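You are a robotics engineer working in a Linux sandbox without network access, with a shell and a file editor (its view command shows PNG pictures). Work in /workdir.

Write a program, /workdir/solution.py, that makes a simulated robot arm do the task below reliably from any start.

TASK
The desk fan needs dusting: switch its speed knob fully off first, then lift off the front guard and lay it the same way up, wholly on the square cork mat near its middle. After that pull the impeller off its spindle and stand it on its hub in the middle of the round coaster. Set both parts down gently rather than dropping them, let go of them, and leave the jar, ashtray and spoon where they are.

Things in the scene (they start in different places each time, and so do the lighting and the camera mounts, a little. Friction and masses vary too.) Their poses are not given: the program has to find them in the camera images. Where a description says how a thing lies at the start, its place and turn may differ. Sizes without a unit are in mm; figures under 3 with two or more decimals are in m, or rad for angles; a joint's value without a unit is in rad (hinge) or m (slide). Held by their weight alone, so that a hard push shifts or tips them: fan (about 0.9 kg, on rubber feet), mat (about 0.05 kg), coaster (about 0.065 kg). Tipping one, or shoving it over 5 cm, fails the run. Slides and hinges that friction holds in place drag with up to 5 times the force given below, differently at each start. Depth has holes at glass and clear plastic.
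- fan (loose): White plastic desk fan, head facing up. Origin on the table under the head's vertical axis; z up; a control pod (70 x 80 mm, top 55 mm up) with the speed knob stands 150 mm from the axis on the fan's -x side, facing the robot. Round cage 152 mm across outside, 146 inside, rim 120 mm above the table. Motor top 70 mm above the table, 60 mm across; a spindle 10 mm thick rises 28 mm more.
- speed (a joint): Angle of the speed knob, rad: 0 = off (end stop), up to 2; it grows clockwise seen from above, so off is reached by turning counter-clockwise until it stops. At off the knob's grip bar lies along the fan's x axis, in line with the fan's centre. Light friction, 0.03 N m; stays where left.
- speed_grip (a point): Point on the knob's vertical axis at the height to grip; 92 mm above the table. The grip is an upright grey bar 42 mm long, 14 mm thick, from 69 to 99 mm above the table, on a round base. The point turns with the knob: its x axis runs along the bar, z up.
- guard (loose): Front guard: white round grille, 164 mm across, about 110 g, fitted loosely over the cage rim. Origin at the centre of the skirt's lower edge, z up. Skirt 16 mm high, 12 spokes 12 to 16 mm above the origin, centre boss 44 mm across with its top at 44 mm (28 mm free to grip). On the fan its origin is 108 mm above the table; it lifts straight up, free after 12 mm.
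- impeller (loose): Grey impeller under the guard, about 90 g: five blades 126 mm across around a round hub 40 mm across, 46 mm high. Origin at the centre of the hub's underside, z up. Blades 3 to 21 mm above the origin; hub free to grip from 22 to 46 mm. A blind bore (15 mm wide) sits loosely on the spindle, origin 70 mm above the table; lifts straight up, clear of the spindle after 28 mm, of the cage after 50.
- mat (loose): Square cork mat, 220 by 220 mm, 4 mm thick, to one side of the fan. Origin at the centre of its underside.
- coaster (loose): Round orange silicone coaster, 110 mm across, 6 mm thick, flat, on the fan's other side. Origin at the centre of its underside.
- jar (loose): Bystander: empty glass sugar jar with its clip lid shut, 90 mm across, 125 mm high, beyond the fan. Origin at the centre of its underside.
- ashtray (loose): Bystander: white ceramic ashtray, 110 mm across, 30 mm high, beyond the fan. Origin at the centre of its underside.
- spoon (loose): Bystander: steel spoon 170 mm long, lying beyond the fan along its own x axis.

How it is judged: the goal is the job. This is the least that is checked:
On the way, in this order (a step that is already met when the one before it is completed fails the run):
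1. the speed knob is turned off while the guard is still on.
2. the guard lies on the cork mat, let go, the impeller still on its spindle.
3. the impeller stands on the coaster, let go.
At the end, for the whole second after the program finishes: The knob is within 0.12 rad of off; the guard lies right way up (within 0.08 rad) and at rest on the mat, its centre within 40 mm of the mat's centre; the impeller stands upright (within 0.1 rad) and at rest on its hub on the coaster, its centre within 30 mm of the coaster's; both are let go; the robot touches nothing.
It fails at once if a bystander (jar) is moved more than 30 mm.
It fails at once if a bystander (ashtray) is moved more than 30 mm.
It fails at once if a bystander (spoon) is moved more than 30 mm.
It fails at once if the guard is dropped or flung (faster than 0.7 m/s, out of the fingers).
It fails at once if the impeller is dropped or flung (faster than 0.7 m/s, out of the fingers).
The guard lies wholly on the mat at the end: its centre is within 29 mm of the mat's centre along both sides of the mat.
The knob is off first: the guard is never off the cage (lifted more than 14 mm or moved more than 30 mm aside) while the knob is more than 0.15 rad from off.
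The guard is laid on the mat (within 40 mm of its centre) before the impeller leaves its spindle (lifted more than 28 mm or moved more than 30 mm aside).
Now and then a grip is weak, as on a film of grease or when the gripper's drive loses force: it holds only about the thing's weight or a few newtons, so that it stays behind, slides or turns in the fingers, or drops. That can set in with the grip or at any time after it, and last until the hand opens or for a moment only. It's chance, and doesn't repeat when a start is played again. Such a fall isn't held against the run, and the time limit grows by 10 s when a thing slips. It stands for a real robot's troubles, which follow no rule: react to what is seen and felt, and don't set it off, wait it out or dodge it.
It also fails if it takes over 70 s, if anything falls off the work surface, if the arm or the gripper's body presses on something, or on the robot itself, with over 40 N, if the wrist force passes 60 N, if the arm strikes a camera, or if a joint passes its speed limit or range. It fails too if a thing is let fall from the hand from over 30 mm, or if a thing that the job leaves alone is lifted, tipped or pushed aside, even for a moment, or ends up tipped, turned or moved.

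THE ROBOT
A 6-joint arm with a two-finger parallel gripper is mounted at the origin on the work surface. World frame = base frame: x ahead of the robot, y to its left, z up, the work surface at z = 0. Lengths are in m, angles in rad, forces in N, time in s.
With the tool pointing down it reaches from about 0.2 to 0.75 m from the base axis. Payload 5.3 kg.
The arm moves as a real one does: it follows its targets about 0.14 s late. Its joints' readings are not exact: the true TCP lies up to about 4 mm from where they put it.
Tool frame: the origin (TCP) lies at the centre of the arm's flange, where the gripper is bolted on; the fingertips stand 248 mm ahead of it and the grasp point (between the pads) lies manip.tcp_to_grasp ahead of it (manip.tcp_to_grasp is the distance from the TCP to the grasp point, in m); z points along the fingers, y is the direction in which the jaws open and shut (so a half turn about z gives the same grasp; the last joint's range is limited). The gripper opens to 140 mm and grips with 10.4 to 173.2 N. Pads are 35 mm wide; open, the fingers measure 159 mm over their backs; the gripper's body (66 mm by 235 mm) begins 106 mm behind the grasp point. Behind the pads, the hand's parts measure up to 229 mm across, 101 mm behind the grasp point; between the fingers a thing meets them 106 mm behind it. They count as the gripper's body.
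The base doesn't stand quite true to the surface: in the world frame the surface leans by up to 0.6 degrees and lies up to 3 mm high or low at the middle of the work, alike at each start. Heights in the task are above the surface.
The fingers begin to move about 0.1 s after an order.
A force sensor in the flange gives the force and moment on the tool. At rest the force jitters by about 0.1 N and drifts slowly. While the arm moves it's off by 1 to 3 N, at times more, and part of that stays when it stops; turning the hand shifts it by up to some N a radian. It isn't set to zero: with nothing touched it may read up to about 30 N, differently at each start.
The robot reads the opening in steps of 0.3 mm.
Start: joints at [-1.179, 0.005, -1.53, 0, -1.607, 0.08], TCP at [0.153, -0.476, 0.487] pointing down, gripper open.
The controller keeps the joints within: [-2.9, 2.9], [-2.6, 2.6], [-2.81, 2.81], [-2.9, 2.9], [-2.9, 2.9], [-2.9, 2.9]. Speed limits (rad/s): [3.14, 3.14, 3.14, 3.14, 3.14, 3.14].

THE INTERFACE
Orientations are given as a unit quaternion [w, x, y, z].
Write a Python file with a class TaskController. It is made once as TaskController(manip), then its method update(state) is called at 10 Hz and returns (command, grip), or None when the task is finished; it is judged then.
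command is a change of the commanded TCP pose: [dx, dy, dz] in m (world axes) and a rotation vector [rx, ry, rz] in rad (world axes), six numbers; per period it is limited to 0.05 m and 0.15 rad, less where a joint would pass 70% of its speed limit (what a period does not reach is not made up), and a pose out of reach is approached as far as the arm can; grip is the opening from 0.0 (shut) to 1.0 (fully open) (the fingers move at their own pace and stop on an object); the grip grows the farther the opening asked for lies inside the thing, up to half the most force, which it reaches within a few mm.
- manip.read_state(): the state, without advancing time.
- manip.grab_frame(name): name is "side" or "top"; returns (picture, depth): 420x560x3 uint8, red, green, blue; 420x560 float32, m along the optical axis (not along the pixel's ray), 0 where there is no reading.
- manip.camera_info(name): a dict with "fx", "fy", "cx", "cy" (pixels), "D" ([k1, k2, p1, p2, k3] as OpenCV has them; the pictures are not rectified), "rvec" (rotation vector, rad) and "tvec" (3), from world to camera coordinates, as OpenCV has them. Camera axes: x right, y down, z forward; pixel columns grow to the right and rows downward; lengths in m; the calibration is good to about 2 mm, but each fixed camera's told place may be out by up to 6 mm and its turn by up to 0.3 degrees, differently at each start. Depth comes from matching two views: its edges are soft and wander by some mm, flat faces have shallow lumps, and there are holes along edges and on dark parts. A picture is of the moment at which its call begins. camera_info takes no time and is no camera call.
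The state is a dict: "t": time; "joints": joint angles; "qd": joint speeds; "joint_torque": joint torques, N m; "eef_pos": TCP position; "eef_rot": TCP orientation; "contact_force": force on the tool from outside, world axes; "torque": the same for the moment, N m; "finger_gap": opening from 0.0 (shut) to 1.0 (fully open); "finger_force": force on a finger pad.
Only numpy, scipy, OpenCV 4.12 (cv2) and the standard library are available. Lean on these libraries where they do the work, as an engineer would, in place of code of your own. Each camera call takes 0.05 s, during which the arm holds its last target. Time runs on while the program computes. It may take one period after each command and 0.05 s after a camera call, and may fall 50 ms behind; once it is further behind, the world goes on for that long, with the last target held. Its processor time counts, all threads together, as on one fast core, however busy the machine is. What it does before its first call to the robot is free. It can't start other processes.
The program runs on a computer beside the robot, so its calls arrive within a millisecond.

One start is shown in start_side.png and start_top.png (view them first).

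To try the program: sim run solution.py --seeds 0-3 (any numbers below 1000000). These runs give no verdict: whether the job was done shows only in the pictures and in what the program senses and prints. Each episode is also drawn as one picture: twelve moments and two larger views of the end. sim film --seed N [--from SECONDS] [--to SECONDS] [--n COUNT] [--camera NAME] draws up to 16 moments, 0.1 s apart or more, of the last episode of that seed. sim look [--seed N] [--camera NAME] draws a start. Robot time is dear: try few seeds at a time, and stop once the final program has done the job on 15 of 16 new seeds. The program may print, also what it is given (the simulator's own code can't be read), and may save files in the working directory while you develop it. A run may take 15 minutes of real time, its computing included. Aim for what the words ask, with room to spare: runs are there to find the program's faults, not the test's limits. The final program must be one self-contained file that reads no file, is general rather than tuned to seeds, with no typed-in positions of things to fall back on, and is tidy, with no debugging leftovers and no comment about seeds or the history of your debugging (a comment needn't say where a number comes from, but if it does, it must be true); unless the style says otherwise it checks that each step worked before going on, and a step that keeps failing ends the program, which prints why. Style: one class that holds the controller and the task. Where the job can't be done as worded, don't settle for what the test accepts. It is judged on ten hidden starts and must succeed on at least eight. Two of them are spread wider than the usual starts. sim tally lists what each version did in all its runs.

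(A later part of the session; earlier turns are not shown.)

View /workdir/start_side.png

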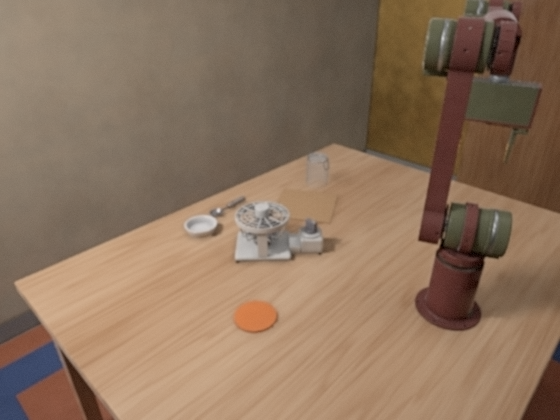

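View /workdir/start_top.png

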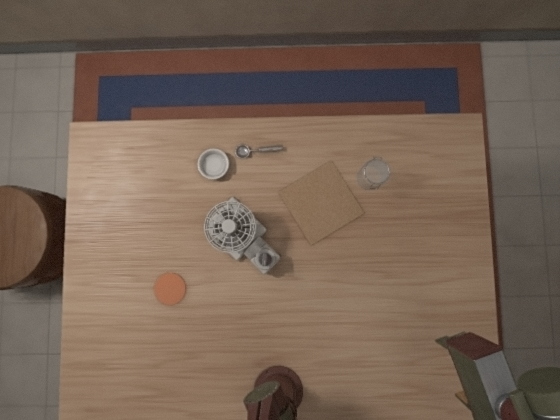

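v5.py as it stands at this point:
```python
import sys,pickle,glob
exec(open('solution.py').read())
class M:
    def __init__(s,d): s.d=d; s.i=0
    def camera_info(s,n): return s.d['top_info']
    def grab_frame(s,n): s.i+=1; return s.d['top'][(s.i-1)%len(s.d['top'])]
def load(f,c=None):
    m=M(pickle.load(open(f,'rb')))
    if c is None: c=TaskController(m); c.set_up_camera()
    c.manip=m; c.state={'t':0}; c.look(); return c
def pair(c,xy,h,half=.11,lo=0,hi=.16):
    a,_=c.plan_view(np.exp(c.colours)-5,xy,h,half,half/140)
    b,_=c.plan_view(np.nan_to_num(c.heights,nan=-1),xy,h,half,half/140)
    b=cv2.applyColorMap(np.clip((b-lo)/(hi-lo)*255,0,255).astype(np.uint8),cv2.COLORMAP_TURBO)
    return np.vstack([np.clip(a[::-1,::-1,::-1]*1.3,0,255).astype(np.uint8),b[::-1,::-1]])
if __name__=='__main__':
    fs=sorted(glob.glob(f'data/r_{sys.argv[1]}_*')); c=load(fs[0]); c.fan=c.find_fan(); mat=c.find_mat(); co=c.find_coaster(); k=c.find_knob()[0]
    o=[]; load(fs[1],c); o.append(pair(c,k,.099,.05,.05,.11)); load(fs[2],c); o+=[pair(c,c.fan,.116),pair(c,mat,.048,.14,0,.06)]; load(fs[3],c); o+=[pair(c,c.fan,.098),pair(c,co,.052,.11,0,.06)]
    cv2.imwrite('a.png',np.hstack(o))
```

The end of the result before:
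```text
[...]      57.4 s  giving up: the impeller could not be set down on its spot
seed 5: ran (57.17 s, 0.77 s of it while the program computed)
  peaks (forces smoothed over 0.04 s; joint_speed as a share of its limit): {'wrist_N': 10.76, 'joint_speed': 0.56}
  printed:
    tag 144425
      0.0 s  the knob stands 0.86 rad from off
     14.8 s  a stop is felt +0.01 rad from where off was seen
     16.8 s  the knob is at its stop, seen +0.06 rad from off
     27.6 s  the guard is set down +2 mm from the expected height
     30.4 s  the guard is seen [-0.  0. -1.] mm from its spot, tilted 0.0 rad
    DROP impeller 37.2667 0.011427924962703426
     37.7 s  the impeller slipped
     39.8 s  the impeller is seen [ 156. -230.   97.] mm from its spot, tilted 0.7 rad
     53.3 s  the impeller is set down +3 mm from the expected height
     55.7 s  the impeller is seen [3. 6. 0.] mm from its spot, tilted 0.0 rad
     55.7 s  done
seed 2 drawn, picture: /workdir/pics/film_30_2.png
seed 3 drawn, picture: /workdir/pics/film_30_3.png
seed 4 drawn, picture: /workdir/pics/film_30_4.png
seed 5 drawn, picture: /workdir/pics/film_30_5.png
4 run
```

View /workdir/pics/film_30_4.png

View /workdir/pics/film_30_3.png

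```bash
cd /workdir; for f in data/r_*; do cp $f keep/B_$(basename $f); done; awk '$1>29 && $1<42.4' data/log_134172.txt | awk 'NR%2' | sed 's/transfer>//'; python3 - <<'E'
from v5 import *
o=[]
for n in (3,4,6):
    c=load(f'data/r_130325_{n}.pkl'); o.append(cv2.resize(pair(c,np.array([.57,-.085]),.04,.11,0,.07),None,fx=1.3,fy=1.3))
cv2.imwrite('a.png',np.hstack(o))
E
```

View /workdir/a.png

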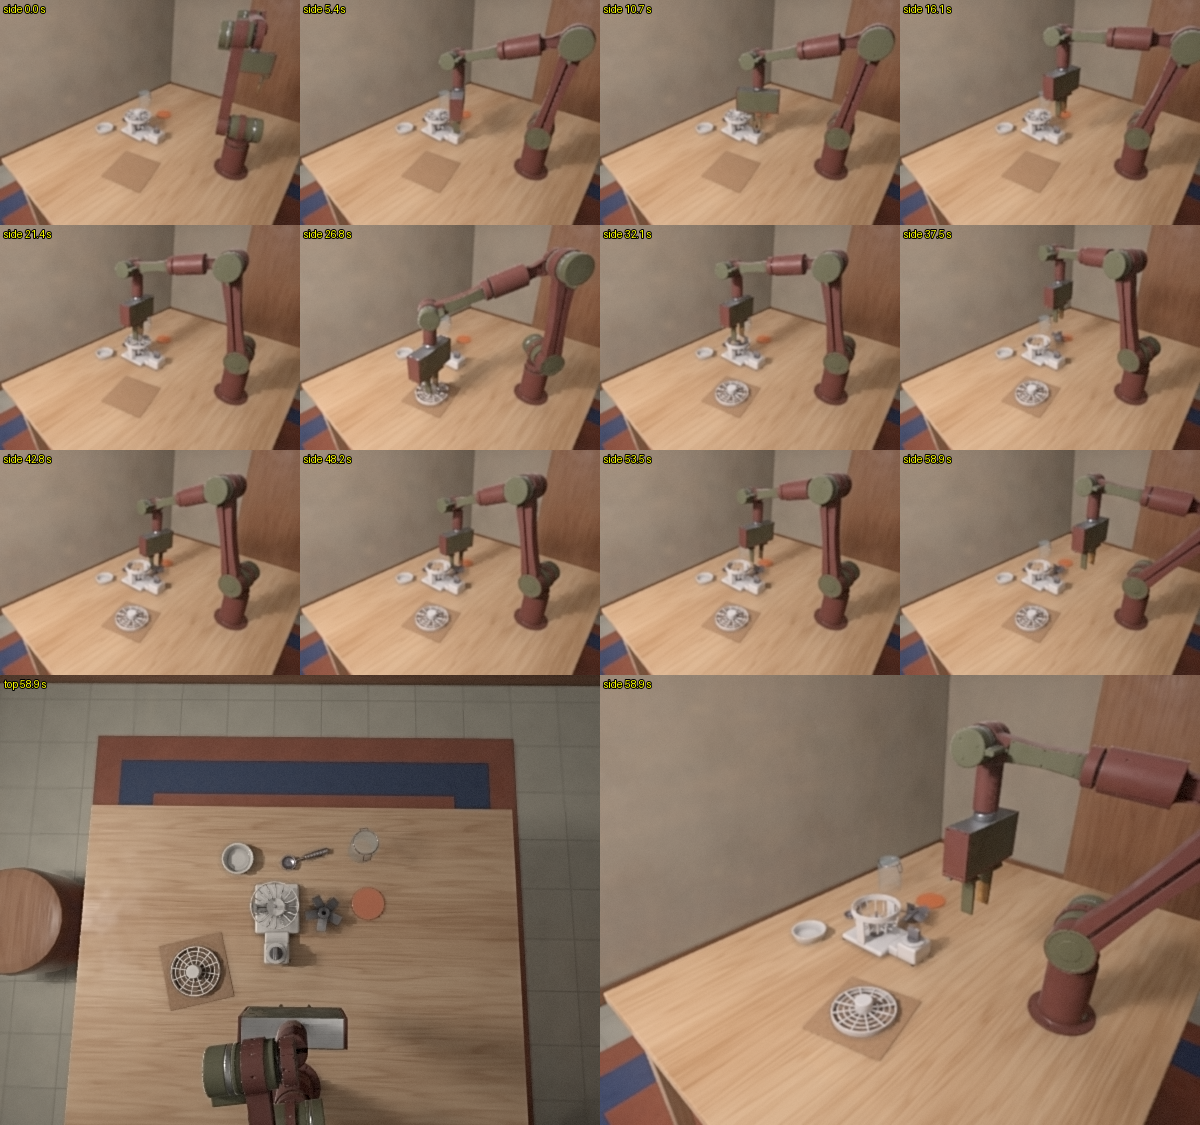

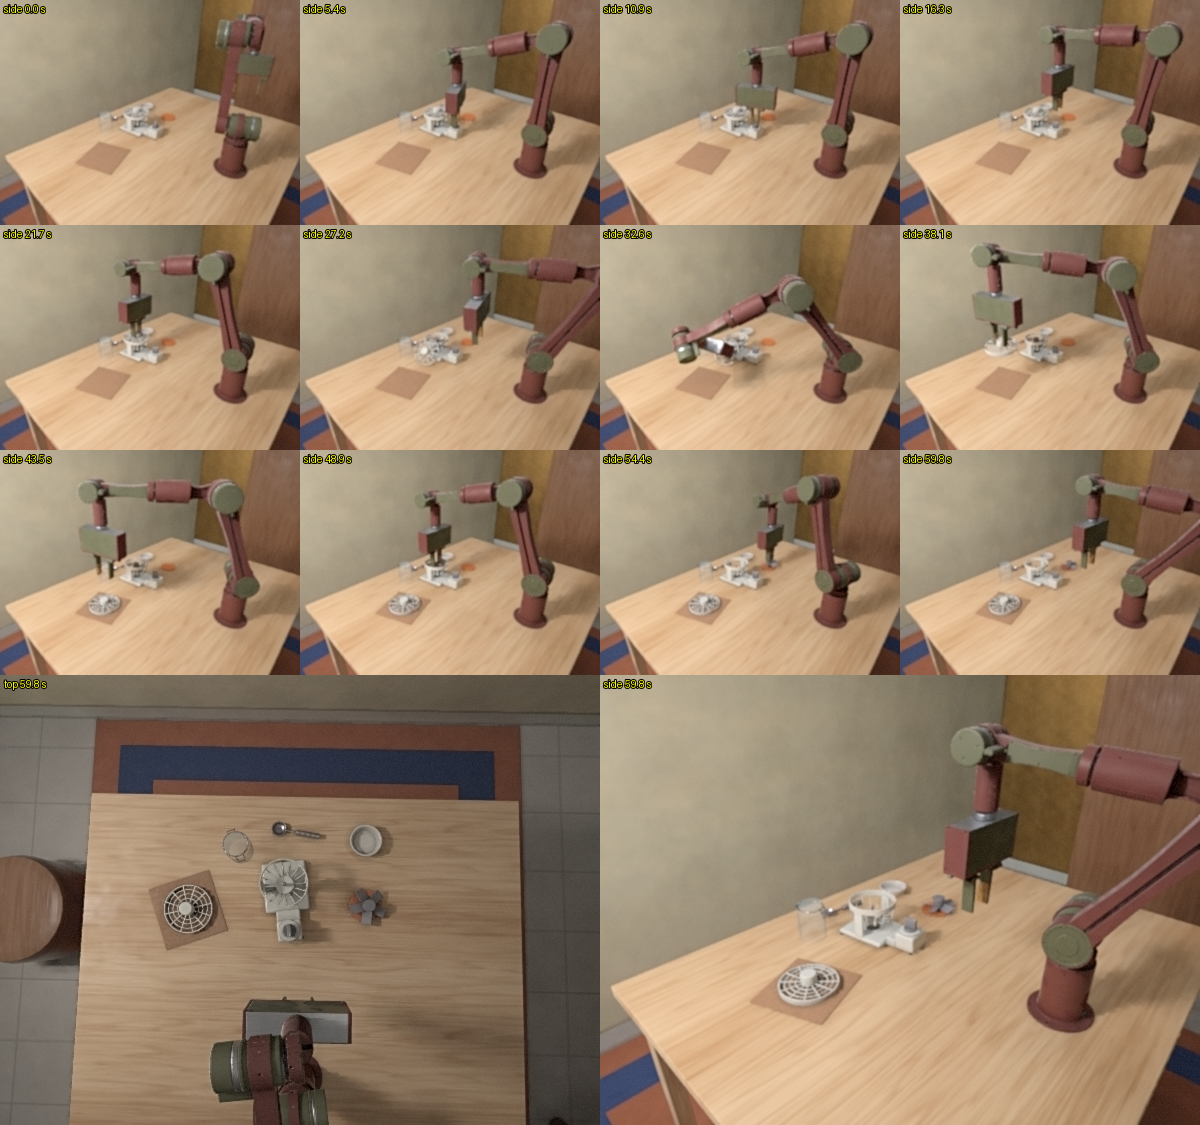

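```text
29.1 tip 583.3 184.5 185.2 err 12.9 9.7 -0.2 yaw 1.723 F -0.8 -0.1 0.6 Tz 0.05 gap 70.1/70.0 ff 0.0 pick>reach_around>move
29.3 tip 593.6 190.9 184.4 err 2.6 3.3 -13.6 yaw 1.811 F -1.2 -0.6 -0.0 Tz 0.05 gap 70.1/70.0 ff 0.0 pick>reach_around>move
29.5 tip 594.8 192.6 176.6 err 1.4 1.6 -38.8 yaw 1.825 F -2.8 -0.5 -1.2 Tz 0.06 gap 70.1/70.0 ff 0.0 pick>reach_around>move
29.7 tip 598.2 194.2 147.3 err -2.0 0.0 -42.5 yaw 1.823 F -1.1 -0.4 -0.1 Tz 0.06 gap 70.1/70.0 ff 0.0 pick>reach_around>move
29.9 tip 596.9 194.1 111.1 err -0.7 0.1 -20.5 yaw 1.829 F -0.8 -0.1 2.3 Tz 0.06 gap 70.1/70.0 ff 0.0 pick>reach_around>move
30.1 tip 596.4 194.1 93.5 err -0.1 0.1 -2.9 yaw 1.829 F -0.5 -0.7 1.2 Tz 0.06 gap 70.1/70.0 ff 0.0 pick>reach_around>settle>hold
30.3 tip 596.5 194.3 91.2 err 0.6 -3.0 -3.0 yaw 1.828 F 0.0 -0.4 -0.2 Tz 0.05 gap 70.1/70.0 ff 0.0 pick>reach_around>move
30.5 tip 596.1 193.6 88.2 err 1.7 -5.3 -2.4 yaw 1.832 F 0.2 -0.1 0.0 Tz 0.05 gap 70.1/70.0 ff 0.0 pick>reach_around>move
30.7 tip 596.1 190.9 84.6 err 2.5 -5.5 -1.2 yaw 1.835 F 0.0 0.1 -0.6 Tz 0.06 gap 70.1/70.0 ff 0.0 pick>reach_around>move
30.9 tip 596.7 186.6 81.1 err 2.7 -4.1 -0.1 yaw 1.834 F -0.1 0.4 -0.3 Tz 0.05 gap 70.1/70.0 ff 0.0 pick>reach_around>move
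31.1 tip 597.3 182.9 77.9 err 2.8 -3.3 0.8 yaw 1.834 F 0.4 0.0 -0.3 Tz 0.05 gap 70.1/70.0 ff 0.0 pick>reach_around>move
31.3 tip 599.4 179.8 77.7 err 1.6 -3.2 -1.4 yaw 1.831 F 0.3 0.1 -0.5 Tz 0.06 gap 70.1/70.0 ff 0.0 pick>reach_around>move
31.5 tip 600.6 177.1 76.5 err 1.1 -3.4 -2.6 yaw 1.829 F 0.6 -0.0 -0.6 Tz 0.05 gap 70.1/70.0 ff 0.0 pick>reach_around>move
31.7 tip 601.4 174.4 74.6 err 0.3 -0.7 -0.7 yaw 1.828 F 0.1 -0.1 -0.4 Tz 0.06 gap 70.1/64.0 ff 0.0 pick>centre_fingers>settle>hold
31.9 tip 601.6 173.8 74.3 err 0.0 -0.1 -0.3 yaw 1.828 F 0.0 0.0 0.0 Tz 0.05 gap 64.1/62.5 ff 0.0 pick>centre_fingers>hold
32.1 tip 601.7 173.8 74.3 err 0.0 -0.1 -0.3 yaw 1.828 F -0.1 -0.3 0.1 Tz 0.05 gap 62.8/59.5 ff 0.0 pick>centre_fingers>hold
32.3 tip 601.7 173.8 74.3 err 0.0 -0.1 -0.3 yaw 1.828 F 0.1 -0.4 -0.3 Tz 0.05 gap 59.8/56.5 ff 0.0 pick>centre_fingers>hold
32.5 tip 601.7 173.8 74.3 err 0.0 -0.1 -0.3 yaw 1.828 F -0.0 0.1 -0.2 Tz 0.06 gap 56.8/53.5 ff 0.0 pick>centre_fingers>hold
32.7 tip 601.7 173.8 74.3 err 0.0 -0.1 -0.3 yaw 1.828 F -0.1 -0.0 -0.0 Tz 0.05 gap 53.8/50.5 ff 0.0 pick>centre_fingers>hold
32.9 tip 601.7 173.8 74.3 err 0.0 -0.1 -0.3 yaw 1.828 F 0.0 -0.1 -0.0 Tz 0.06 gap 50.8/47.5 ff 0.0 pick>centre_fingers>hold
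33.1 tip 601.7 173.8 74.3 err 0.0 -0.1 -0.3 yaw 1.828 F -0.0 -0.1 -0.1 Tz 0.04 gap 47.8/44.5 ff 0.0 pick>centre_fingers>hold
33.3 tip 601.7 173.8 74.3 err 0.0 -0.1 -0.3 yaw 1.828 F 0.0 -0.3 -0.2 Tz 0.06 gap 44.9/42.0 ff 0.1 pick>squeeze>hold
33.5 tip 601.7 173.8 74.3 err 0.0 -0.1 1.0 yaw 1.828 F 0.0 0.0 0.0 Tz 0.04 gap 43.2/42.0 ff 49.1 pick>move
33.7 tip 601.7 173.9 74.6 err -0.1 -0.2 3.3 yaw 1.827 F 2.4 1.1 1.7 Tz 0.05 gap 43.5/42.0 ff 22.2 pick>move
33.9 tip 602.1 174.3 76.3 err -0.4 -0.6 7.3 yaw 1.827 F 2.3 0.8 2.2 Tz 0.05 gap 43.5/42.0 ff 22.2 pick>move
34.1 tip 601.3 173.6 80.7 err 0.4 0.1 16.3 yaw 1.832 F 2.1 1.3 2.7 Tz 0.05 gap 43.5/42.0 ff 22.2 pick>move
34.3 tip 601.2 173.1 94.1 err 0.5 0.5 21.8 yaw 1.832 F 2.3 1.4 2.8 Tz 0.05 gap 43.5/42.0 ff 22.2 pick>move
34.5 tip 601.6 173.8 113.3 err 0.0 -0.1 21.7 yaw 1.829 F 2.3 1.1 2.5 Tz 0.06 gap 43.5/42.0 ff 22.2 pick>move
34.7 tip 601.7 174.0 132.5 err 0.0 -0.3 21.5 yaw 1.828 F 1.8 1.2 2.5 Tz 0.05 gap 43.5/42.0 ff 22.2 pick>move
34.9 tip 601.7 173.7 151.5 err -0.1 -0.0 21.5 yaw 1.828 F 1.6 1.9 1.6 Tz 0.05 gap 43.5/42.0 ff 22.2 pick>move
35.1 tip 601.7 173.6 170.5 err -0.1 0.1 21.5 yaw 1.828 F 1.7 0.8 1.9 Tz 0.06 gap 43.5/42.0 ff 22.2 pick>move
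35.3 tip 601.7 173.7 189.5 err -0.0 -0.0 21.5 yaw 1.828 F 1.7 0.9 1.7 Tz 0.05 gap 43.5/42.0 ff 22.2 pick>move
35.5 tip 601.7 173.8 208.5 err -0.0 -0.1 19.6 yaw 1.828 F 1.5 0.9 2.2 Tz 0.05 gap 43.5/42.0 ff 22.2 pick>move
35.7 tip 601.7 173.8 226.0 err -0.1 -0.1 11.7 yaw 1.828 F 1.3 1.8 1.4 Tz 0.06 gap 43.5/42.0 ff 22.2 pick>move
35.9 tip 601.7 173.8 236.5 err -0.8 2.7 3.1 yaw 1.828 F 1.6 1.1 2.0 Tz 0.06 gap 43.5/42.0 ff 22.2 place>place>move
36.1 tip 602.7 175.2 241.7 err -5.6 15.2 -2.2 yaw 1.826 F 1.2 1.9 1.8 Tz 0.05 gap 43.5/42.0 ff 22.2 place>place>move
36.3 tip 598.1 187.9 240.8 err -7.9 27.8 -1.3 yaw 1.827 F 1.5 1.0 2.1 Tz 0.05 gap 43.5/42.0 ff 22.2 place>place>move
36.5 tip 590.6 210.0 241.0 err -8.0 33.7 -1.5 yaw 1.827 F 0.1 0.3 2.8 Tz 0.06 gap 43.5/42.0 ff 22.2 place>place>move
36.7 tip 581.0 236.0 241.7 err -6.1 35.6 -2.2 yaw 1.827 F 1.7 0.2 2.1 Tz 0.05 gap 43.5/42.0 ff 22.2 place>place>move
36.9 tip 573.4 263.9 241.4 err -6.2 35.8 -1.9 yaw 1.827 F 0.2 1.4 2.1 Tz 0.04 gap 43.5/42.0 ff 22.2 place>place>move
37.1 tip 565.7 291.8 241.1 err -6.2 35.9 -1.6 yaw 1.828 F -0.3 1.5 3.2 Tz 0.04 gap 43.5/42.0 ff 22.2 place>place>move
37.3 tip 558.0 319.7 240.8 err -6.2 36.0 -1.3 yaw 1.828 F 0.2 1.7 2.4 Tz 0.04 gap 43.5/42.0 ff 22.2 place>place>move
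37.5 tip 550.6 347.6 241.0 err -4.2 27.6 -1.5 yaw 1.828 F -0.5 1.5 2.6 Tz 0.04 gap 43.5/42.0 ff 22.2 place>place>move
37.7 tip 546.8 370.5 244.6 err -2.6 13.1 -5.1 yaw 1.828 F -0.5 0.9 2.3 Tz 0.03 gap 43.5/42.0 ff 22.2 place>place>move
37.9 tip 544.7 381.9 242.5 err -0.5 1.8 -15.6 yaw 1.828 F -0.1 1.3 2.3 Tz 0.04 gap 43.5/42.0 ff 22.2 place>place>move
38.1 tip 544.3 383.4 230.0 err -0.2 0.2 -32.4 yaw 1.828 F -1.1 1.6 2.0 Tz 0.04 gap 43.5/42.0 ff 22.2 place>place>move
38.3 tip 544.2 383.7 202.5 err -0.0 -0.1 -46.7 yaw 1.828 F -0.5 1.0 0.9 Tz 0.04 gap 43.5/42.0 ff 22.2 place>place>move
38.5 tip 544.2 383.7 163.4 err 0.0 -0.0 -49.6 yaw 1.828 F -0.8 1.1 2.7 Tz 0.04 gap 43.5/42.0 ff 22.2 place>place>move
38.7 tip 545.0 384.4 127.0 err -0.8 -0.7 -50.9 yaw 1.828 F -0.6 1.4 1.8 Tz 0.05 gap 43.5/42.0 ff 22.2 place>place>move
38.9 tip 545.2 384.5 89.9 err -1.1 -0.9 -34.7 yaw 1.828 F -1.0 -0.0 3.0 Tz 0.04 gap 43.5/42.0 ff 22.2 place>place>move
39.1 tip 544.9 384.3 63.3 err -0.7 -0.6 -12.3 yaw 1.828 F -0.8 1.1 3.3 Tz 0.04 gap 43.5/42.0 ff 22.2 place>place>settle>hold
39.3 tip 544.4 383.9 53.1 err -0.2 -0.2 -2.1 yaw 1.828 F -0.5 1.5 3.4 Tz 0.03 gap 43.5/42.0 ff 22.2 place>place>settle>hold
39.5 tip 544.2 384.3 51.7 err 0.0 -0.6 -4.4 yaw 1.828 F 0.1 0.0 -0.1 Tz 0.04 gap 43.5/42.0 ff 22.2 place>place>move
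39.7 tip 544.0 384.2 48.3 err 0.2 -0.5 -4.8 yaw 1.828 F -0.1 -0.5 -0.3 Tz 0.03 gap 43.5/42.0 ff 22.2 place>place>move
39.9 tip 543.9 384.1 44.4 err 0.3 -0.5 -4.7 yaw 1.828 F -0.0 -0.6 -0.3 Tz 0.04 gap 43.5/42.0 ff 22.2 place>place>move
40.1 tip 543.9 384.1 40.7 err 0.3 -0.5 -4.7 yaw 1.828 F -0.3 -0.1 0.0 Tz 0.04 gap 43.5/42.0 ff 22.2 place>place>move
40.3 tip 543.9 384.1 37.1 err 0.3 -0.5 -3.0 yaw 1.828 F -0.2 -0.1 0.0 Tz 0.04 gap 43.5/42.0 ff 22.2 place>place>move
40.5 tip 543.9 384.1 34.8 err 0.3 -0.5 -2.6 yaw 1.828 F -0.5 -0.0 0.0 Tz 0.04 gap 43.5/42.0 ff 22.2 place>place>move
40.7 tip 543.9 384.1 33.0 err 0.3 -0.5 -2.6 yaw 1.828 F -0.2 -0.7 -0.1 Tz 0.05 gap 43.5/42.0 ff 22.2 place>place>move
40.9 tip 543.9 384.1 31.1 err 0.3 -0.5 -2.6 yaw 1.828 F -0.0 -0.3 -0.4 Tz 0.03 gap 43.5/42.0 ff 22.2 place>place>move
41.1 tip 543.9 384.1 29.2 err 0.3 -0.5 -2.6 yaw 1.828 F -0.0 -0.3 -0.1 Tz 0.04 gap 43.5/42.0 ff 22.2 place>place>move
41.3 tip 543.9 384.1 27.3 err 0.3 -0.5 -2.6 yaw 1.828 F -0.4 0.2 -0.3 Tz 0.04 gap 43.5/42.0 ff 22.2 place>place>move
41.5 tip 544.1 383.8 25.4 err 0.1 -0.1 -2.6 yaw 1.827 F -0.5 -0.2 0.2 Tz 0.04 gap 43.5/42.0 ff 22.2 place>place>move
41.7 tip 544.2 383.8 23.5 err 0.0 -0.1 -2.6 yaw 1.827 F -0.4 -0.6 -0.1 Tz 0.03 gap 43.5/42.0 ff 22.2 place>place>move
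41.9 tip 544.2 383.8 22.0 err 0.0 0.0 0.0 yaw 1.827 F -0.3 -0.8 -3.4 Tz 0.04 gap 43.5/42.0 ff 22.2 place>place>move
42.1 tip 544.2 383.8 21.3 err 0.0 0.0 0.7 yaw 1.827 F -0.1 -0.6 -2.5 Tz 0.03 gap 43.5/68.0 ff 22.2 release>hold
42.3 tip 544.2 383.8 21.3 err 0.0 0.0 7.5 yaw 1.827 F -0.2 -0.4 -1.0 Tz 0.04 gap 67.1/68.0 ff 0.0 step_back_and_look>move
```

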